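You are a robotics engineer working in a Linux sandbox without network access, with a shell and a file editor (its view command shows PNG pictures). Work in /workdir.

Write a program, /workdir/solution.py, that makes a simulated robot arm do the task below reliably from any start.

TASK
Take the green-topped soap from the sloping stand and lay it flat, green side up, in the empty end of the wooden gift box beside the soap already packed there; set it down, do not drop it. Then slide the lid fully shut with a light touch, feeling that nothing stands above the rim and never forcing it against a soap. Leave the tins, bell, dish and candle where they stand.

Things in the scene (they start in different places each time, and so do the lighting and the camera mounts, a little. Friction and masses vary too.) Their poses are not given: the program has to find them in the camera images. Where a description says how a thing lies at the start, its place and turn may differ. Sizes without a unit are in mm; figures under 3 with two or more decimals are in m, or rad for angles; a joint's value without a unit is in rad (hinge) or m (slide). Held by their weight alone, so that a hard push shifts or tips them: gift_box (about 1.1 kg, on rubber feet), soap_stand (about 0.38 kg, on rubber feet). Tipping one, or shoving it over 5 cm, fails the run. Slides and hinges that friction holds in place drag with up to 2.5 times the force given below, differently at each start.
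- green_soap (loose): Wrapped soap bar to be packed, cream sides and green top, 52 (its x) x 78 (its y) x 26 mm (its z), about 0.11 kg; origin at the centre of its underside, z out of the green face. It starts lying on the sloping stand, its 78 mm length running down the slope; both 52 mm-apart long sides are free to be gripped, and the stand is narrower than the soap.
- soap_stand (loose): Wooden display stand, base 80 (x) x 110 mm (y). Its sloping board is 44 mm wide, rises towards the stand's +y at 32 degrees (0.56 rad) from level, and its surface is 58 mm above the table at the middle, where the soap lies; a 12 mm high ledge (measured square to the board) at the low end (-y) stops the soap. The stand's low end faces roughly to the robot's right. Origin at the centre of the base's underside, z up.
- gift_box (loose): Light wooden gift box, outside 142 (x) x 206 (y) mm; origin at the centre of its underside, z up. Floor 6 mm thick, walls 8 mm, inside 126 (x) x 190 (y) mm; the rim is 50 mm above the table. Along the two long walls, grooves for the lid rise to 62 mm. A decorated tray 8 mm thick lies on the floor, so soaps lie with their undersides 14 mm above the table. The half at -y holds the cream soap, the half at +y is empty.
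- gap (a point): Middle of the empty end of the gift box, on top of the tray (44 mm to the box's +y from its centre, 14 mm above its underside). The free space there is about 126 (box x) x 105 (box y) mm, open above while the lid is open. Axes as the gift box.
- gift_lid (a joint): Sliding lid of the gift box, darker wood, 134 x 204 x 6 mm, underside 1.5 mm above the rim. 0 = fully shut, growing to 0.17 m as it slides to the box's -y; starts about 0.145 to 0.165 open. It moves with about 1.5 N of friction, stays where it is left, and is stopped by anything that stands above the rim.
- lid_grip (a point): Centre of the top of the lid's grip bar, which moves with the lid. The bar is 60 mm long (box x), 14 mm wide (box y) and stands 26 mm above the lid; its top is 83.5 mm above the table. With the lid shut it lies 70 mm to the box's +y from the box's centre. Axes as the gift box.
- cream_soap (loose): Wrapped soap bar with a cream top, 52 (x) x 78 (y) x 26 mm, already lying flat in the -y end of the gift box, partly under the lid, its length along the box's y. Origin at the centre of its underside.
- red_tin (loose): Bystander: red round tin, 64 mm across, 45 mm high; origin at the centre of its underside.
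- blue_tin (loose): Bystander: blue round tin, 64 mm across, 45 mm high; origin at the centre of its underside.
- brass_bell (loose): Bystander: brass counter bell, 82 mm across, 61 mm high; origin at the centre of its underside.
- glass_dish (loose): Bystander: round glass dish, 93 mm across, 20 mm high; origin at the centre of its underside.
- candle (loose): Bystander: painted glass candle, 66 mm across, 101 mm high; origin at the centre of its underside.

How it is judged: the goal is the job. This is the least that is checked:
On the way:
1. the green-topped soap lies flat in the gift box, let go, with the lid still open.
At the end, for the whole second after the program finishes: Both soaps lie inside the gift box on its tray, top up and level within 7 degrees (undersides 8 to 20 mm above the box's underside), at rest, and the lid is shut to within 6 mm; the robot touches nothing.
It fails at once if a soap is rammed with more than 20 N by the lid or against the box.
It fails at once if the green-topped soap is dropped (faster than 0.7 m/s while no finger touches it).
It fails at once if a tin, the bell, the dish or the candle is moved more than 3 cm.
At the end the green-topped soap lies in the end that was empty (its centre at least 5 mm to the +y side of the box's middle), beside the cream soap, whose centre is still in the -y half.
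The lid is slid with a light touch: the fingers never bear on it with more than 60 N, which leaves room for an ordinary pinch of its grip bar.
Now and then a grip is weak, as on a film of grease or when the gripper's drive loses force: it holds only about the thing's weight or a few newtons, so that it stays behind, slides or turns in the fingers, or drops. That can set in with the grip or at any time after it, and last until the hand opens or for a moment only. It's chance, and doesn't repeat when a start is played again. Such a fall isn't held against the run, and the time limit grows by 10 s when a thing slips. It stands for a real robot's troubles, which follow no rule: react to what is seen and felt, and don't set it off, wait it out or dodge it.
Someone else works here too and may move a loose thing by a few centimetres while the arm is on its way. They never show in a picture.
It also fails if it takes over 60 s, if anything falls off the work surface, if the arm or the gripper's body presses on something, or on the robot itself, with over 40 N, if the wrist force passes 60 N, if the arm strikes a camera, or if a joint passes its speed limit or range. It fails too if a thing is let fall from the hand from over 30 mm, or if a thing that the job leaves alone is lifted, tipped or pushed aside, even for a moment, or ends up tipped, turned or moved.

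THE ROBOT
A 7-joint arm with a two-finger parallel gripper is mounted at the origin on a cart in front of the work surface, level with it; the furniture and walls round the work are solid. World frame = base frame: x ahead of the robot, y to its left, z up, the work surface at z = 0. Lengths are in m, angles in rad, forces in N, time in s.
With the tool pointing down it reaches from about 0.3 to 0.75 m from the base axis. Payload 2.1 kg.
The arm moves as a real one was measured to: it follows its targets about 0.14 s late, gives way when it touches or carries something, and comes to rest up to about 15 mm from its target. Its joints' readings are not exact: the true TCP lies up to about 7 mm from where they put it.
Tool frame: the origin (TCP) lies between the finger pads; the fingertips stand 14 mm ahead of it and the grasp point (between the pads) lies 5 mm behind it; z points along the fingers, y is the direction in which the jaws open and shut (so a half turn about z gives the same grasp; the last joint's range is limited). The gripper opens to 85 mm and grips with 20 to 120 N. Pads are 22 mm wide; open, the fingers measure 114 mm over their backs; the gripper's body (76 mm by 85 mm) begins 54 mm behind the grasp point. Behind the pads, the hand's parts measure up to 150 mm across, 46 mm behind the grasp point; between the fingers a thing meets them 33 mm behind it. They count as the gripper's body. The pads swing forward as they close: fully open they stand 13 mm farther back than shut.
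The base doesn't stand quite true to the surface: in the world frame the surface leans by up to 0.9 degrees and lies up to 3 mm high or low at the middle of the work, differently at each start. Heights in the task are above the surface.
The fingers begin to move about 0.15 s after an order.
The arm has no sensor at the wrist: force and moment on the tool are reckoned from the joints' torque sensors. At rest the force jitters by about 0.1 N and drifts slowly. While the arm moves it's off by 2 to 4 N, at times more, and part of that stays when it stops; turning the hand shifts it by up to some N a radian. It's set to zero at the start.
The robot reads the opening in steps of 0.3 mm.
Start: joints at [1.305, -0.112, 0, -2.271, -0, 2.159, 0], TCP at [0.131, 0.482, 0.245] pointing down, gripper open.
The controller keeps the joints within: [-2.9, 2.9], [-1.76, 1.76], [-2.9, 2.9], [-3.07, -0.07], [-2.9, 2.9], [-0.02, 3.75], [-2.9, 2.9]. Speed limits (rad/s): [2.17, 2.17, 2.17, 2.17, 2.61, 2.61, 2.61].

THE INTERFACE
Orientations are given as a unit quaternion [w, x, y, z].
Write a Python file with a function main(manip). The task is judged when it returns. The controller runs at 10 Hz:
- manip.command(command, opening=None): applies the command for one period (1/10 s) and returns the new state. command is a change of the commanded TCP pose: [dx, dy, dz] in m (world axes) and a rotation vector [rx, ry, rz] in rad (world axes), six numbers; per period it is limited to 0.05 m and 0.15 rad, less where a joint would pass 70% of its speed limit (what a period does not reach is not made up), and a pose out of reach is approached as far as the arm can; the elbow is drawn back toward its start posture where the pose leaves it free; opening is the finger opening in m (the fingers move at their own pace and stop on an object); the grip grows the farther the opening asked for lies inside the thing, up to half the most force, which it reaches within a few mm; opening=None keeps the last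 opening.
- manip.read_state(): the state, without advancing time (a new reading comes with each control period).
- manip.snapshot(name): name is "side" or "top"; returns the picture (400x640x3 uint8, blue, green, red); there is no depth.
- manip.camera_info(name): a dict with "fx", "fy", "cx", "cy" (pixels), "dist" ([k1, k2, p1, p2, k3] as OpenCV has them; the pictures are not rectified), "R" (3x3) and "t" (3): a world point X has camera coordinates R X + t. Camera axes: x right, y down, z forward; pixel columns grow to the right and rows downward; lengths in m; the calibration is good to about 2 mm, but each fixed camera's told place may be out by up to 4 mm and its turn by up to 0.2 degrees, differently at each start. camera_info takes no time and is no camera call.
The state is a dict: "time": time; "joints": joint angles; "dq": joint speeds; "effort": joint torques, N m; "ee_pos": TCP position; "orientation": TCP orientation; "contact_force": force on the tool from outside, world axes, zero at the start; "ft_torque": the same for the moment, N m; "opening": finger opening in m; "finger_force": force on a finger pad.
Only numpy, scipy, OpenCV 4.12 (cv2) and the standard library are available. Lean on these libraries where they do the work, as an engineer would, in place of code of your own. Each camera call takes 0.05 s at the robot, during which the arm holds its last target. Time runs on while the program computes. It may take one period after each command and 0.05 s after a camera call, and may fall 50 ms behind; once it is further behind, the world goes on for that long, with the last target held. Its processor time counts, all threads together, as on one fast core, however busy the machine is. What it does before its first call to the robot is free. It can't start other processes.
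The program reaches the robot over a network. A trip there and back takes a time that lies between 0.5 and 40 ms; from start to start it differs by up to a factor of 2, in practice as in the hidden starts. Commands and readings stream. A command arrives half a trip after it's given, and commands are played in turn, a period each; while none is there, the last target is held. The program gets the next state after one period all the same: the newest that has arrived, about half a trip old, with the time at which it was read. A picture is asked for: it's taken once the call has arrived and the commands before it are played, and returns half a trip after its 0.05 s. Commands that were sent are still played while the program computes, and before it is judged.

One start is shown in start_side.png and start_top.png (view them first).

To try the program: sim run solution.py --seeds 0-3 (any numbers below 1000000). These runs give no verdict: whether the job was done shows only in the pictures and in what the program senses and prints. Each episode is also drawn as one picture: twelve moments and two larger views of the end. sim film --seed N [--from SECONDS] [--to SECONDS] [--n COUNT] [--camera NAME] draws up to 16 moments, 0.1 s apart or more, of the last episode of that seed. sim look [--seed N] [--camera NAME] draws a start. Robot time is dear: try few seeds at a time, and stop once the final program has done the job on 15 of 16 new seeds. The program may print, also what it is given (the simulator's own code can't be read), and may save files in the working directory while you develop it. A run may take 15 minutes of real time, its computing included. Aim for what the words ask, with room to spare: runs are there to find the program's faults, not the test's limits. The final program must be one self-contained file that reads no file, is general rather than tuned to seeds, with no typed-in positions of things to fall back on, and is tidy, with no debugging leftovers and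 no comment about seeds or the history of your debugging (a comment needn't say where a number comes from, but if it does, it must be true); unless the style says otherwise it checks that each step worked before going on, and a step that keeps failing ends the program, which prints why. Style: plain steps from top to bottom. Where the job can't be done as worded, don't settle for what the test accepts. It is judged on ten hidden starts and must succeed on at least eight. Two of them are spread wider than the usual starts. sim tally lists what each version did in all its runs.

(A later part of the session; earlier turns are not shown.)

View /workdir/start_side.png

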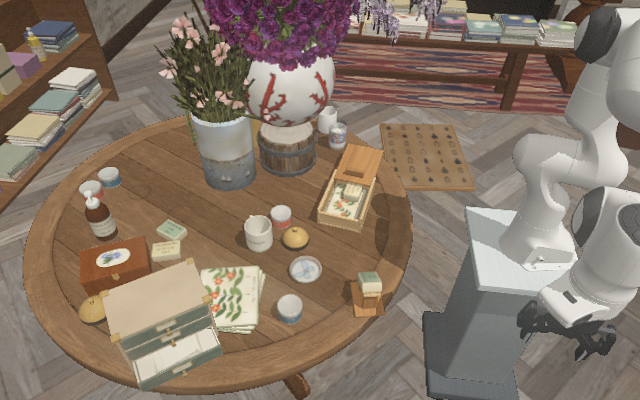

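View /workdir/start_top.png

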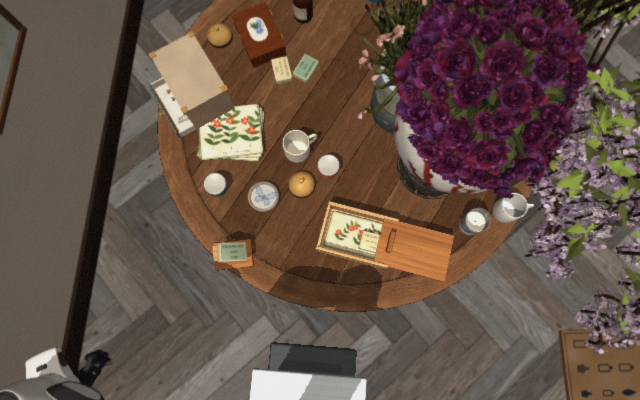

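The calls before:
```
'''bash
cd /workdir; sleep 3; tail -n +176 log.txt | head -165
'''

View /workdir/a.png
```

```text
19.1 up     [ 566.8 -145.3   42.2] e [-8.4  3.5 34.9] tr [ 16.0 -13.3  -1.1] r [ 0.5  0.2  0.0] F [ 0.1 -0.1 -2.7] 66.1 0
19.2 up     [ 568.2 -145.4   55.0] e [-9.8  3.6 35.8] tr [ 16.0 -13.3  -1.1] r [ 0.5  0.2 -0.0] F [-1.0  0.8 -1.8] 66.1 0
19.3 up     [ 569.3 -145.4   70.7] e [-10.9   3.7  32.0] tr [ 16.0 -13.3  -1.1] r [ 0.4  0.3 -0.0] F [-0.1  0.2 -1.7] 66.1 0
19.4 up     [ 569.6 -145.4   86.3] e [-11.2   3.6  25.8] tr [ 16.0 -13.3  -1.1] r [ 0.4  0.4 -0.0] F [-1.7 -1.2 -2.1] 66.1 0
19.5 up     [ 569.3 -145.2   99.7] e [-10.9   3.4  18.2] tr [ 16.0 -13.3  -1.1] r [ 0.3  0.5 -0.0] F [-0.0  0.8 -0.1] 66.1 0
19.6 up     [ 568.9 -145.0  109.5] e [-10.5   3.2  10.5] tr [ 16.0 -13.3  -1.1] r [ 0.3  0.5 -0.0] F [ 0.8  1.4 -0.0] 66.1 0
19.7 tobar  [ 568.6 -144.9  115.0] e [-10.3   2.6   5.1] tr [ 16.0 -13.3  -1.1] r [ 0.3  0.6 -0.4] F [-1.0  1.6  0.2] 66.1 0
19.8 tobar  [ 568.4 -145.1  116.4] e [-10.5   1.2   3.6] tr [ 16.0 -13.3  -1.1] r [ 0.3  0.6 -1.2] F [-0.5  0.7 -0.1] 64.7 0
19.9 tobar  [ 567.9 -145.7  116.3] e [-10.7  -0.7   3.9] tr [ 16.0 -13.3  -1.1] r [ 0.3  0.5 -2.3] F [-0.6  0.7 -1.2] 51.1 0
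20.0 tobar  [ 567.4 -147.0  116.2] e [-11.1  -2.9   4.1] tr [ 16.0 -13.3  -1.1] r [ 0.3  0.5 -3.4] F [-0.4  1.3 -0.2] 50.0 0
20.1 tobar  [ 566.8 -149.1  116.2] e [-11.5  -5.2   4.2] tr [ 16.0 -13.3  -1.1] r [ 0.3  0.4 -4.6] F [ 0.5  2.1 -0.4] 50.0 0
20.2 tobar  [ 565.7 -152.3  116.2] e [-11.8  -7.1   4.5] tr [ 16.0 -13.3  -1.1] r [ 0.3  0.4 -5.7] F [ 0.9  0.9 -0.6] 50.0 0
20.3 tobar  [ 564.2 -157.0  116.2] e [-11.8  -8.4   4.8] tr [ 16.0 -13.3  -1.1] r [ 0.4  0.3 -6.7] F [ 1.2  1.0 -1.3] 50.0 0
20.4 tobar  [ 562.2 -163.1  116.1] e [-11.5  -9.0   5.0] tr [ 16.0 -13.3  -1.1] r [ 0.5  0.2 -7.7] F [ 0.8 -0.4 -1.3] 50.0 0
20.5 tobar  [ 559.9 -169.9  116.1] e [-11.0  -9.3   5.3] tr [ 16.0 -13.3  -1.1] r [ 0.7  0.1 -8.5] F [ 1.8  0.9 -1.0] 50.0 0
20.6 tobar  [ 557.3 -177.4  116.3] e [-10.4  -9.5   5.4] tr [ 16.0 -13.3  -1.1] r [ 0.9 -0.1 -9.2] F [ 2.6  0.5 -0.5] 50.0 0
20.7 tobar  [ 554.8 -185.3  116.8] e [-9.8 -9.5  5.2] tr [ 16.0 -13.3  -1.1] r [ 1.0 -0.2 -9.8] F [ 3.6  0.3 -0.5] 50.0 0
20.8 tobar  [ 552.2 -193.6  117.6] e [-9.3 -9.3  4.7] tr [ 16.0 -13.3  -1.1] r [  1.2  -0.4 -10.2] F [ 2.3 -0.5  0.3] 50.0 0
20.9 tobar  [ 549.4 -202.3  118.6] e [-8.6 -8.8  4.0] tr [ 16.0 -13.3  -1.1] r [  1.4  -0.6 -10.5] F [ 3.5 -1.3 -0.8] 50.0 0
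21.0 tobar  [ 546.7 -210.8  119.8] e [-7.9 -8.4  3.2] tr [ 16.0 -13.3  -1.1] r [  1.5  -0.7 -10.6] F [ 5.2 -1.5  0.7] 50.0 0
21.1 tobar  [ 544.0 -218.9  121.0] e [-7.2 -8.2  2.3] tr [ 16.0 -13.3  -1.1] r [  1.5  -0.7 -10.5] F [ 3.6 -2.4 -1.0] 50.0 0
21.2 tobar  [ 541.3 -226.7  122.2] e [-6.5 -8.0  1.4] tr [ 16.0 -13.3  -1.1] r [  1.4  -0.8 -10.2] F [ 4.7 -2.4 -0.3] 50.0 0
21.3 tobar  [ 538.7 -234.2  123.4] e [-5.7 -7.7  0.4] tr [ 16.0 -13.3  -1.1] r [ 1.3 -0.8 -9.8] F [ 5.3 -2.7 -0.9] 50.0 0
21.4 tobar  [ 536.3 -241.3  124.6] e [-5.0 -7.2 -0.5] tr [ 16.0 -13.3  -1.1] r [ 1.2 -0.8 -9.3] F [ 5.4 -3.9  1.1] 50.0 0
21.5 tobar  [ 534.2 -248.1  125.4] e [-4.4 -6.4 -1.1] tr [ 16.0 -13.3  -1.1] r [ 1.2 -0.8 -8.6] F [ 4.5 -3.5 -1.5] 50.0 0
21.6 tobar  [ 532.4 -254.3  125.7] e [-3.9 -5.4 -1.2] tr [ 16.0 -13.3  -1.1] r [ 1.1 -0.8 -7.8] F [ 6.0 -5.3 -2.5] 50.0 0
21.7 tobar  [ 531.0 -259.9  125.8] e [-3.6 -4.2 -1.1] tr [ 16.0 -13.3  -1.1] r [ 1.0 -0.8 -6.9] F [ 5.4 -4.3 -1.5] 50.0 0
21.8 tobar  [ 529.8 -264.8  125.8] e [-3.3 -2.8 -1.0] tr [ 16.0 -13.3  -1.1] r [ 1.0 -0.8 -5.8] F [ 6.4 -4.6 -0.2] 50.0 0
21.9 tobar  [ 528.9 -268.9  125.8] e [-3.1 -1.2 -0.8] tr [ 16.0 -13.3  -1.1] r [ 1.0 -0.8 -4.8] F [ 5.2 -7.1 -0.5] 50.0 0
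22.0 tobar  [ 528.1 -272.2  125.7] e [-2.7  0.5 -0.7] tr [ 16.0 -13.3  -1.1] r [ 1.0 -0.8 -3.6] F [ 4.7 -5.7 -1.3] 50.0 0
22.1 tobar  [ 527.5 -274.8  125.7] e [-2.1  2.6 -0.7] tr [ 16.0 -13.3  -1.1] r [ 1.0 -0.8 -2.4] F [ 5.0 -6.5 -0.2] 50.0 0
22.2 tobar  [ 527.0 -276.6  125.7] e [-1.6  4.4 -0.7] tr [ 16.0 -13.3  -1.1] r [ 1.0 -0.8 -1.4] F [ 5.3 -7.1 -0.9] 50.0 0
22.3 tobar  [ 526.7 -277.5  125.8] e [-1.4  5.4 -0.8] tr [ 16.0 -13.3  -1.1] r [ 1.0 -0.8 -1.0] F [ 4.9 -6.6 -0.9] 50.0 0
22.4 tobar  [ 526.8 -277.4  125.8] e [-1.5  5.3 -0.8] tr [ 16.0 -13.3  -1.1] r [ 0.9 -0.8 -0.8] F [ 5.1 -6.2 -0.5] 50.0 0
22.5 tobar  [ 527.2 -276.8  125.7] e [-1.8  4.7 -0.7] tr [ 15.5 -11.7  -1.3] r [ 0.8 -0.8 -0.7] F [ 5.4 -6.4 -0.4] 50.0 0
22.6 tobar  [ 527.4 -276.2  125.4] e [-2.1  4.0 -0.4] tr [ 15.0 -10.3  -1.5] r [ 0.7 -0.7 -0.6] F [ 5.5 -7.4 -0.8] 50.0 0
22.7 tobar  [ 527.6 -275.6  125.1] e [-2.2  3.5 -0.1] tr [14.3 -9.1 -1.6] r [ 0.5 -0.7 -0.4] F [ 5.1 -7.9 -0.8] 50.0 0
22.8 tobar  [ 527.7 -275.2  124.9] e [-2.4  3.1  0.1] tr [13.7 -8.0 -1.7] r [ 0.4 -0.6 -0.3] F [ 5.4 -7.7 -0.9] 50.0 0
22.9 tobar  [ 527.8 -274.8  124.6] e [-2.5  2.6  0.4] tr [13.0 -7.1 -1.6] r [ 0.2 -0.6 -0.2] F [ 5.4 -7.2 -0.6] 50.0 0
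23.0 tobar  [ 528.0 -274.4  124.4] e [-2.6  2.2  0.6] tr [12.2 -6.3 -1.5] r [ 0.0 -0.5 -0.1] F [ 5.4 -7.7 -0.3] 50.0 0
23.2 bar    [ 528.0 -274.0  124.2] e [-2.7  1.8 -0.5] tr [12.2 -6.3 -1.5] r [-0.2 -0.4  0.1] F [ 5.0 -8.5  0.0] 50.0 0
23.3 bar    [ 528.0 -273.7  124.0] e [-2.7  1.6 -4.2] tr [12.2 -6.3 -1.5] r [-0.2 -0.4  0.1] F [ 5.4 -8.5  0.0] 50.0 0
23.4 bar    [ 527.3 -272.9  123.0] e [-2.0  0.7 -9.3] tr [12.2 -6.3 -1.5] r [-0.4 -0.5  0.1] F [ 5.2 -8.2  0.4] 50.0 0
23.5 bar    [ 526.3 -271.9  120.7] e [ -0.9  -0.3 -14.3] tr [12.2 -6.3 -1.5] r [-0.5 -0.5  0.1] F [ 5.6 -7.9  0.7] 50.0 0
23.6 bar    [ 525.6 -271.5  115.9] e [ -0.2  -0.7 -17.3] tr [12.2 -6.3 -1.5] r [-0.5 -0.5  0.1] F [ 4.7 -8.7  0.6] 50.0 0
23.7 bar    [ 525.1 -271.2  108.8] e [  0.3  -0.9 -17.6] tr [12.2 -6.3 -1.5] r [-0.5 -0.5  0.1] F [ 5.3 -8.6  0.1] 50.0 0
23.8 bar    [ 524.8 -271.2  100.5] e [  0.5  -1.0 -15.3] tr [12.2 -6.3 -1.5] r [-0.5 -0.6  0.1] F [ 5.8 -7.5 -0.6] 50.0 0
23.9 bar    [ 524.7 -271.1   92.4] e [  0.6  -1.0 -11.0] tr [12.2 -6.3 -1.5] r [-0.6 -0.6  0.1] F [ 5.5 -6.5 -0.3] 50.0 0
24.0 bar    [ 524.8 -271.1   85.8] e [ 0.6 -1.1 -5.8] tr [12.2 -6.3 -1.5] r [-0.6 -0.7  0.1] F [ 6.3 -7.7 -0.5] 50.0 0
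24.1 bar    [ 524.8 -271.0   81.6] e [ 0.6 -1.1 -1.6] tr [12.2 -6.3 -1.5] r [-0.6 -0.7  0.1] F [ 5.8 -7.8 -0.5] 50.0 0
24.2 bar    [ 524.7 -270.9   80.1] e [ 0.6 -1.2 -0.1] tr [12.2 -6.3 -1.5] r [-0.7 -0.7  0.1] F [ 6.2 -8.2  0.2] 50.0 0
24.3 bar    [ 524.9 -270.8   80.0] e [ 0.4 -1.4 -0.0] tr [12.2 -6.3 -1.5] r [-0.7 -0.6  0.2] F [ 6.0 -8.7  0.6] 50.0 0
24.4 bar    [ 525.2 -270.8   80.1] e [ 0.2 -1.4 -0.1] tr [12.3 -6.8 -1.5] r [-0.8 -0.6  0.2] F [ 5.8 -8.8  0.8] 50.0 0
24.5 bar    [ 525.9 -270.9   80.2] e [-0.5 -1.3 -0.2] tr [12.4 -7.2 -1.6] r [-0.8 -0.4  0.2] F [ 4.9 -7.7  0.3] 50.0 0
24.6 bar    [ 526.9 -271.4   80.6] e [-1.5 -0.8 -0.6] tr [12.2 -7.6 -1.6] r [-0.7 -0.2  0.3] F [ 4.6 -7.0  0.4] 50.0 0
24.7 bar    [ 527.8 -271.7   80.7] e [-2.4 -0.5 -0.7] tr [11.8 -7.8 -1.8] r [-0.6  0.0  0.3] F [ 3.3 -7.1  0.4] 50.0 0
25.0 slide  [ 528.0 -271.6   79.7] e [-1.9  2.3  0.3] tr [11.8 -7.8 -1.8] r [-0.5  0.3  0.3] F [ 4.0 -7.6  0.0] 50.0 0
25.1 slide  [ 528.4 -270.6   79.5] e [-1.6  4.2  0.5] tr [11.8 -7.8 -1.8] r [-0.5  0.3  0.3] F [ 4.5 -7.7 -0.5] 50.0 0
25.2 slide  [ 529.3 -268.2   79.2] e [-1.8  4.8  0.8] tr [11.8 -7.8 -1.8] r [-0.6  0.3  0.4] F [ 3.9 -7.9 -1.0] 50.0 0
25.3 slide  [ 530.5 -265.2   78.7] e [-2.2  4.6  1.3] tr [11.8 -7.8 -1.8] r [-0.7  0.4  0.4] F [ 4.5 -7.7 -0.0] 50.0 0
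25.4 slide  [ 531.7 -262.0   78.3] e [-2.6  4.4  1.7] tr [11.8 -7.8 -1.8] r [-0.8  0.4  0.5] F [ 6.0 -8.5 -0.1] 50.0 0
25.5 slide  [ 532.7 -259.2   77.8] e [-2.9  4.5  2.2] tr [11.8 -7.8 -1.8] r [-0.9  0.4  0.5] F [ 4.4 -8.6  0.6] 50.0 0
25.6 slide  [ 533.3 -257.6   77.6] e [-2.8  5.8  2.4] tr [11.8 -7.8 -1.8] r [-0.9  0.5  0.6] F [  3.5 -10.5   1.9] 50.0 1
25.7 slide  [ 533.3 -257.6   77.6] e [-2.1  8.7  2.4] tr [11.8 -7.8 -1.8] r [-0.9  0.5  0.7] F [  3.1 -11.2   2.1] 50.0 1
25.8 slide  [ 533.5 -257.1   77.5] e [-1.5 11.1  2.5] tr [11.8 -7.8 -1.8] r [-0.9  0.4  0.8] F [  2.5 -11.3   2.8] 50.0 1
25.9 slide  [ 534.0 -255.5   77.3] e [-1.3 12.4  2.7] tr [11.8 -7.8 -1.8] r [-0.9  0.4  0.8] F [  2.8 -11.0   2.3] 50.0 1
26.0 slide  [ 535.0 -253.1   77.1] e [-1.6 12.9  2.9] tr [11.8 -7.8 -1.8] r [-0.9  0.4  0.9] F [  2.9 -10.8   3.7] 50.0 1
26.1 slide  [ 535.9 -250.3   76.8] e [-1.8 13.0  3.2] tr [11.8 -7.8 -1.8] r [-0.9  0.4  0.9] F [  3.3 -11.2   2.6] 50.0 1
26.2 slide  [ 536.7 -247.5   76.6] e [-1.8 13.1  3.4] tr [11.8 -7.8 -1.8] r [-1.0  0.4  0.9] F [  2.5 -11.8   1.1] 50.0 1
26.3 slide  [ 537.5 -244.8   76.7] e [-1.8 13.4  3.3] tr [11.8 -7.8 -1.8] r [-1.0  0.4  0.9] F [  2.7 -11.6   0.8] 50.0 1
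26.4 slide  [ 538.2 -241.9   76.7] e [-1.8 13.3  3.3] tr [11.8 -7.8 -1.8] r [-1.0  0.4  0.9] F [  1.8 -11.6   1.5] 50.0 1
26.5 slide  [ 538.9 -238.9   76.7] e [-1.8 13.2  3.3] tr [11.8 -7.8 -1.8] r [-1.0  0.4  0.9] F [  2.2 -11.4   2.2] 50.0 1
26.6 slide  [ 539.7 -235.9   76.8] e [-1.8 13.2  3.2] tr [11.8 -7.8 -1.8] r [-1.0  0.4  0.9] F [  2.5 -11.9   1.2] 50.0 1
26.7 slide  [ 540.4 -232.8   76.8] e [-1.8 13.0  3.2] tr [11.8 -7.8 -1.8] r [-1.0  0.4  0.9] F [  2.6 -11.0   1.3] 50.0 1
26.8 slide  [ 541.1 -229.9   76.8] e [-1.8 13.0  3.2] tr [11.8 -7.8 -1.8] r [-1.0  0.4  0.9] F [  3.4 -11.7   1.7] 50.0 1
26.9 slide  [ 541.8 -227.0   76.8] e [-1.7 13.0  3.2] tr [11.8 -7.8 -1.8] r [-1.0  0.3  0.9] F [  2.7 -11.3   1.6] 50.0 1
27.0 slide  [ 542.6 -224.1   76.9] e [-1.8 13.0  3.1] tr [11.8 -7.8 -1.8] r [-1.0  0.3  0.9] F [  3.1 -10.7   1.8] 50.0 1
27.1 slide  [ 543.3 -221.2   76.8] e [-1.8 13.0  3.2] tr [11.8 -7.8 -1.8] r [-1.0  0.3  0.9] F [  4.0 -10.9   1.0] 50.0 1
27.2 slide  [ 544.1 -218.2   76.8] e [-1.9 12.9  3.2] tr [11.8 -7.8 -1.8] r [-1.0  0.3  0.9] F [  3.0 -10.4   1.4] 50.0 1
27.3 slide  [ 544.9 -215.3   76.8] e [-1.9 12.9  3.2] tr [11.8 -7.8 -1.8] r [-1.0  0.3  0.9] F [  3.8 -11.3   0.4] 50.0 1
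27.4 slide  [ 545.6 -212.3   76.8] e [-1.8 12.8  3.2] tr [11.8 -7.8 -1.8] r [-1.0  0.3  0.9] F [  3.8 -10.5   1.8] 50.0 1
27.5 slide  [ 546.3 -209.3   76.8] e [-1.8 12.8  3.2] tr [11.8 -7.8 -1.8] r [-1.0  0.3  0.9] F [  2.8 -10.5   2.2] 50.0 1
27.6 slide  [ 547.0 -206.4   76.8] e [-1.8 12.7  3.2] tr [11.8 -7.8 -1.8] r [-1.0  0.3  0.9] F [  2.6 -10.4   1.9] 50.0 1
27.7 slide  [ 547.8 -203.5   76.8] e [-1.8 12.7  3.2] tr [11.8 -7.8 -1.8] r [-1.0  0.3  0.9] F [  2.8 -10.9   1.7] 50.0 1
27.8 slide  [ 548.5 -200.5   76.8] e [-1.8 12.7  3.2] tr [11.8 -7.8 -1.8] r [-1.0  0.3  0.9] F [  1.8 -11.7   2.0] 50.0 1
27.9 slide  [ 549.3 -197.6   76.8] e [-1.8 12.7  3.2] tr [11.8 -7.8 -1.8] r [-1.0  0.3  0.9] F [  2.7 -10.5   2.0] 50.0 1
28.0 slide  [ 550.1 -194.7   76.7] e [-1.9 12.7  3.3] tr [11.8 -7.8 -1.8] r [-1.0  0.3  0.9] F [  2.0 -10.7   1.6] 50.0 1
28.1 slide  [ 550.8 -191.7   76.7] e [-1.9 12.6  3.3] tr [11.8 -7.8 -1.8] r [-1.0  0.3  0.9] F [  2.7 -10.8   2.3] 50.0 1
28.2 slide  [ 551.5 -188.8   76.7] e [-1.9 12.6  3.3] tr [11.8 -7.8 -1.8] r [-1.0  0.2  0.9] F [  2.5 -10.8   1.2] 50.0 1
28.3 slide  [ 552.3 -185.9   76.8] e [-1.9 12.6  3.2] tr [11.8 -7.8 -1.8] r [-1.0  0.2  0.9] F [  2.8 -10.9   1.9] 50.0 1
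28.4 slide  [ 553.0 -182.9   76.8] e [-1.8 12.6  3.2] tr [11.8 -7.8 -1.8] r [-1.0  0.2  0.9] F [  3.7 -10.9   1.9] 50.0 1
28.5 slide  [ 553.7 -180.0   76.8] e [-1.8 12.5  3.2] tr [11.8 -7.8 -1.8] r [-1.0  0.2  0.9] F [  3.7 -11.2   2.2] 50.0 1
28.6 slide  [ 554.5 -177.0   76.8] e [-1.9 12.5  3.2] tr [11.8 -7.8 -1.8] r [-1.0  0.2  0.9] F [  3.8 -10.6   1.4] 50.0 1
28.7 slide  [ 555.2 -174.1   76.7] e [-1.8 12.5  3.3] tr [11.8 -7.8 -1.8] r [-1.0  0.2  0.9] F [ 4.1 -9.9  1.8] 50.0 1
28.8 slide  [ 556.0 -171.2   76.7] e [-1.9 12.5  3.3] tr [11.8 -7.8 -1.8] r [-1.0  0.2  0.9] F [ 2.9 -9.6  1.3] 50.0 1
28.9 slide  [ 556.7 -168.2   76.6] e [-1.9 12.4  3.4] tr [11.8 -7.8 -1.8] r [-1.0  0.2  0.9] F [  2.6 -10.8   2.2] 50.0 1
29.0 slide  [ 557.4 -165.3   76.7] e [-1.9 12.4  3.3] tr [11.8 -7.8 -1.8] r [-1.0  0.2  0.9] F [  2.8 -11.1   2.3] 50.0 1
29.1 slide  [ 558.1 -162.3   76.7] e [-1.8 12.3  3.3] tr [11.8 -7.8 -1.8] r [-1.0  0.2  0.9] F [  2.6 -12.1   1.7] 50.0 1
29.2 slide  [ 558.9 -159.5   76.7] e [-1.8 12.3  3.3] tr [11.8 -7.8 -1.8] r [-1.0  0.1  0.9] F [  2.4 -11.7   1.6] 50.0 1
29.3 slide  [ 559.6 -156.5   76.7] e [-1.8 12.3  3.3] tr [11.8 -7.8 -1.8] r [-1.0  0.1  0.9] F [  3.3 -11.3   1.4] 50.0 1
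29.4 slide  [ 560.4 -153.6   76.7] e [-1.9 12.3  3.3] tr [11.8 -7.8 -1.8] r [-1.0  0.1  0.9] F [  3.3 -11.2   0.9] 50.0 1
29.5 slide  [ 561.1 -150.7   76.6] e [-1.9 12.3  3.4] tr [11.8 -7.8 -1.8] r [-1.0  0.1  0.9] F [  2.9 -11.4   1.5] 50.0 1
29.6 slide  [ 561.9 -147.7   76.7] e [-1.9 12.2  3.3] tr [11.8 -7.8 -1.8] r [-1.0  0.1  0.9] F [  2.6 -10.8   0.7] 50.0 1
29.7 slide  [ 562.6 -144.8   76.6] e [-1.9 12.2  3.4] tr [11.8 -7.8 -1.8] r [-1.0  0.1  0.9] F [  3.9 -11.0   1.0] 50.0 1
29.8 slide  [ 563.3 -141.9   76.6] e [-1.9 12.2  3.4] tr [11.8 -7.8 -1.8] r [-1.0  0.1  0.9] F [ 2.9 -9.7  1.7] 50.0 1
29.9 slide  [ 564.1 -138.9   76.7] e [-1.9 12.1  3.3] tr [11.8 -7.8 -1.8] r [-1.0  0.1  0.9] F [  2.3 -10.1   1.6] 50.0 1
30.0 slide  [ 564.7 -136.0   76.6] e [-1.8 12.1  3.4] tr [11.8 -7.8 -1.8] r [-1.0  0.1  0.9] F [  3.4 -10.7   1.9] 50.0 1
30.1 slide  [ 565.5 -133.0   76.7] e [-1.8 12.1  3.3] tr [11.8 -7.8 -1.8] r [-1.0  0.1  0.9] F [  3.1 -11.5   2.0] 50.0 1
30.2 slide  [ 566.2 -130.1   76.7] e [-1.8 12.1  3.3] tr [11.8 -7.8 -1.8] r [-1.0  0.1  0.9] F [  3.2 -10.8   2.0] 50.0 1
30.3 slide  [ 566.9 -127.1   76.7] e [-1.8 12.0  3.3] tr [11.8 -7.8 -1.8] r [-1.0  0.1  0.9] F [  4.0 -11.0   2.0] 50.0 1
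30.4 slide  [ 567.6 -124.3   76.8] e [-1.8 12.0  3.2] tr [11.8 -7.8 -1.8] r [-1.0  0.1  0.9] F [  4.1 -11.0   1.6] 50.0 1
30.5 slide  [ 568.3 -121.3   76.8] e [-1.7 11.9  3.2] tr [11.8 -7.8 -1.8] r [-1.0  0.1  0.9] F [  3.8 -11.0   1.8] 50.0 1
30.6 slide  [ 569.1 -118.4   76.8] e [-1.7 11.9  3.2] tr [11.8 -7.8 -1.8] r [-1.0  0.1  0.9] F [  4.4 -11.1   1.8] 50.0 1
30.7 slide  [ 569.7 -115.4   76.8] e [-1.6 11.9  3.2] tr [11.8 -7.8 -1.8] r [-1.0  0.1  0.9] F [  3.6 -10.9   2.8] 50.0 1
30.8 slide  [ 570.4 -112.5   76.9] e [-1.6 11.9  3.1] tr [11.8 -7.8 -1.8] r [-1.0  0.1  0.9] F [  4.0 -10.8   2.2] 50.0 1
30.9 slide  [ 571.1 -109.6   76.9] e [-1.6 11.9  3.1] tr [11.8 -7.8 -1.8] r [-0.9  0.2  0.9] F [  3.5 -11.7   1.9] 50.0 1
31.0 slide  [ 571.8 -106.6   76.9] e [-1.5 11.8  3.1] tr [11.8 -7.8 -1.8] r [-0.9  0.2  0.9] F [  4.6 -11.8   0.6] 50.0 1
31.1 slide  [ 572.5 -103.7   77.0] e [-1.5 11.9  3.0] tr [11.8 -7.8 -1.8] r [-0.9  0.2  0.9] F [  4.0 -11.4  -0.0] 50.0 1
31.2 slide  [ 573.2 -100.8   77.1] e [-1.4 11.8  2.9] tr [11.8 -7.8 -1.8] r [-0.9  0.3  0.8] F [  5.0 -11.4  -0.8] 50.0 1
31.3 slide  [573.6 -98.8  77.1] e [-1.1 12.8  2.9] tr [11.8 -7.8 -1.8] r [-0.8  0.2  0.8] F [  5.5 -13.9  -2.4] 50.0 3
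31.4 slide  [573.7 -98.6  77.0] e [-0.4 15.4  3.0] tr [11.8 -7.8 -1.8] r [-0.7  0.2  0.8] F [  5.5 -14.2  -2.4] 50.0 3
31.5 slide  [573.8 -97.8  77.0] e [  0.2  17.6   3.0] tr [11.8 -7.8 -1.8] r [-0.7  0.2  0.8] F [  4.6 -14.4  -2.2] 50.0 3
31.6 slide  [574.1 -96.0  77.0] e [  0.7  18.6   3.0] tr [11.8 -7.8 -1.8] r [-0.7  0.2  0.9] F [  3.9 -14.7  -1.7] 50.0 3
31.7 slide  [574.5 -93.1  77.0] e [  0.9  18.7   3.0] tr [11.8 -7.8 -1.8] r [-0.6  0.2  0.9] F [  4.5 -14.1  -1.3] 50.0 3
31.8 slide  [575.1 -89.8  77.0] e [  1.1  18.3   3.0] tr [11.8 -7.8 -1.8] r [-0.6  0.2  0.8] F [  3.9 -14.6  -0.4] 50.0 3
31.9 slide  [575.6 -86.7  77.0] e [  1.4  18.1   3.0] tr [11.8 -7.8 -1.8] r [-0.6  0.2  0.8] F [  5.3 -14.7  -0.5] 50.0 3
32.0 slide  [575.9 -83.8  77.0] e [  1.0  15.2   3.0] tr [11.8 -7.8 -1.8] r [-0.6  0.2  0.8] F [  4.6 -13.7  -0.1] 50.0 3
32.1 slide  [576.2 -81.9  77.0] e [  0.7  13.3   3.0] tr [11.8 -7.8 -1.8] r [-0.6  0.2  0.8] F [  4.5 -14.1  -0.0] 50.0 3
32.2 slide  [576.4 -81.3  77.1] e [  0.5  12.7   2.9] tr [11.8 -7.8 -1.8] r [-0.6  0.2  0.8] F [  4.1 -14.6   0.1] 50.0 3
32.3 slide  [576.4 -81.3  77.0] e [  0.5  12.7   3.0] tr [11.8 -7.8 -1.8] r [-0.6  0.2  0.8] F [  4.2 -14.4   0.1] 50.0 3
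32.4 slide  [576.4 -81.3  77.0] e [  0.6  12.7   3.0] tr [11.8 -7.8 -1.8] r [-0.6  0.2  0.8] F [  4.1 -14.2   0.2] 50.0 3
32.5 slide  [576.4 -81.3  77.1] e [  0.5  12.7   2.9] tr [11.8 -7.8 -1.8] r [-0.6  0.2  0.8] F [  4.1 -14.4   0.1] 50.0 3
32.8 off    [576.4 -81.3  77.1] e [-0.0 10.6  2.9] tr [11.8 -7.8 -1.8] r [-0.6  0.2  0.8] F [  4.0 -14.5   0.2] 50.0 3
32.9 off    [576.3 -81.3  77.0] e [-1.3  5.4  3.0] tr [11.8 -7.8 -1.8] r [-0.6  0.2  0.8] F [  4.1 -13.5   0.3] 50.0 2
33.0 off    [576.3 -81.5  77.0] e [-2.6  0.4  3.0] tr [11.8 -7.8 -1.8] r [-0.6  0.2  0.8] F [  4.3 -11.5   0.7] 50.0 1
33.1 off    [576.3 -81.6  77.0] e [-3.1 -1.5  3.0] tr [11.8 -7.8 -1.8] r [-0.6  0.2  0.8] F [ 4.6 -9.8  0.7] 50.0 1
33.2 off    [576.3 -81.6  77.0] e [-3.1 -1.5 11.8] tr [11.8 -7.8 -1.8] r [-0.6  0.2  0.8] F [ 4.8 -9.1  0.7] 50.0 0
33.3 off    [576.7 -81.7  77.9] e [-3.4 -1.4 32.1] tr [11.8 -7.8 -1.8] r [-0.6  0.3  0.8] F [ 4.4 -8.5 -2.1] 50.0 0
33.4 off    [577.9 -82.1  84.1] e [-4.6 -1.1 47.1] tr [11.8 -7.8 -1.8] r [-0.5  0.5  0.8] F [ 4.4 -7.9 -2.8] 50.0 0
33.5 off    [578.7 -82.4  99.1] e [-5.5 -0.7 40.9] tr [11.8 -7.8 -1.8] r [-0.5  0.6  0.8] F [ 4.2 -7.5 -2.5] 50.0 0
33.6 off    [580.0 -82.7 118.7] e [-7.6  0.9 21.6] tr [11.8 -7.8 -1.8] r [-0.4  0.9  0.8] F [ 5.0 -8.1 -0.9] 50.0 0
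33.7 off    [580.1 -82.7 133.7] e [-9.9  4.8  7.6] tr [11.8 -7.8 -1.8] r [-0.3  1.3  0.8] F [ 5.4 -8.0  0.7] 50.0 0
33.8 off    [579.8 -82.3 140.5] e [-13.4  10.9   2.3] tr [11.8 -7.8 -1.8] r [-0.3  1.4  0.7] F [ 4.9 -7.9  0.2] 50.0 0
33.9 off    [578.4 -79.5 140.9] e [-17.1  17.0   4.1] tr [11.8 -7.8 -1.8] r [-0.3  1.3  0.6] F [ 5.2 -9.5  0.7] 50.0 0
34.0 off    [575.0 -73.1 138.7] e [-20.2  21.7   8.9] tr [11.8 -7.8 -1.8] r [-0.4  0.9  0.5] F [ 5.6 -9.7 -1.2] 50.0 0
34.1 off    [570.5 -62.9 137.7] e [-23.4  24.9  13.2] tr [11.8 -7.8 -1.8] r [-0.5  0.6  0.5] F [ 5.9 -8.4 -0.9] 50.0 0
34.2 off    [564.9 -49.8 139.1] e [-26.7  27.1  15.4] tr [11.8 -7.8 -1.8] r [-0.6  0.4  0.5] F [ 5.8 -8.4 -1.0] 50.0 0
34.3 off    [558.0 -34.5 142.5] e [-29.6  28.7  16.0] tr [11.8 -7.8 -1.8] r [-0.7  0.3  0.5] F [ 5.9 -9.0 -1.1] 50.0 0
34.4 off    [549.7 -17.6 147.2] e [-32.0  30.1  15.8] tr [11.8 -7.8 -1.8] r [-0.7  0.4  0.5] F [ 5.0 -9.2 -0.5] 50.0 0
34.5 off    [ 540.1    0.8  152.3] e [-33.6  31.1  15.4] tr [11.8 -7.8 -1.8] r [-0.7  0.4  0.5] F [ 5.6 -8.5  0.1] 50.0 0
34.6 off    [ 529.5   20.4  157.3] e [-34.8  31.9  15.2] tr [11.8 -7.8 -1.8] r [-0.7  0.5  0.4] F [ 6.5 -7.8 -0.8] 50.0 0
34.7 off    [ 518.1   40.7  162.3] e [-35.5  32.3  15.1] tr [11.8 -7.8 -1.8] r [-0.6  0.6  0.4] F [ 5.6 -8.1  0.7] 50.0 0
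34.8 off    [ 505.9   61.5  167.3] e [-35.4  32.4  15.2] tr [11.8 -7.8 -1.8] r [-0.4  0.6  0.3] F [ 6.6 -9.0 -0.4] 50.0 0
34.9 off    [ 493.3   82.3  172.5] e [-34.8  32.3  15.0] tr [11.8 -7.8 -1.8] r [-0.2  0.6  0.2] F [ 5.8 -8.1 -0.6] 50.0 0
35.0 off    [ 480.8  102.9  177.8] e [-34.0  32.0  14.5] tr [11.8 -7.8 -1.8] r [ 0.0  0.6  0.1] F [ 5.4 -8.1 -0.7] 50.0 0
35.1 off    [ 468.2  123.6  183.0] e [-32.7  30.8  14.0] tr [11.8 -7.8 -1.8] r [ 0.2  0.7  0.0] F [ 5.9 -9.3 -0.7] 50.0 0
35.2 off    [ 455.9  143.7  188.1] e [-31.0  29.0  13.3] tr [11.8 -7.8 -1.8] r [ 0.2  0.7 -0.0] F [ 4.8 -7.8  0.5] 50.0 0
35.3 off    [ 444.2  162.8  193.0] e [-29.1  26.8  12.5] tr [11.8 -7.8 -1.8] r [ 0.2  0.7 -0.0] F [ 4.8 -7.9 -0.6] 50.0 0
35.4 off    [ 433.2  180.7  197.5] e [-27.0  24.2  11.6] tr [11.8 -7.8 -1.8] r [ 0.2  0.7 -0.0] F [ 6.2 -8.3 -0.2] 50.0 0
35.5 off    [ 423.2  196.8  201.6] e [-24.8  21.4  10.7] tr [11.8 -7.8 -1.8] r [ 0.3  0.8 -0.0] F [ 5.6 -8.7 -0.7] 50.0 0
35.6 off    [ 414.4  211.2  205.3] e [-22.5  18.2   9.8] tr [11.8 -7.8 -1.8] r [ 0.3  0.8 -0.0] F [ 5.0 -8.9  0.1] 50.0 0
35.7 off    [ 406.8  223.4  208.2] e [-20.0  14.9   9.0] tr [11.8 -7.8 -1.8] r [ 0.3  0.9 -0.0] F [ 5.4 -7.8  0.1] 50.0 0
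35.8 off    [ 400.4  233.3  210.4] e [-17.3  11.5   8.3] tr [11.8 -7.8 -1.8] r [ 0.3  0.9 -0.0] F [ 4.9 -8.7 -0.1] 50.0 0
35.9 off    [ 395.3  240.7  211.9] e [-14.5   8.0   7.8] tr [11.8 -7.8 -1.8] r [ 0.3  1.0 -0.0] F [ 5.2 -8.6  0.2] 50.0 0
36.0 off    [ 391.6  246.0  212.8] e [-11.6   4.0   7.2] tr [11.8 -7.8 -1.8] r [ 0.3  1.0 -0.0] F [ 6.0 -7.9  0.9] 50.0 0
```

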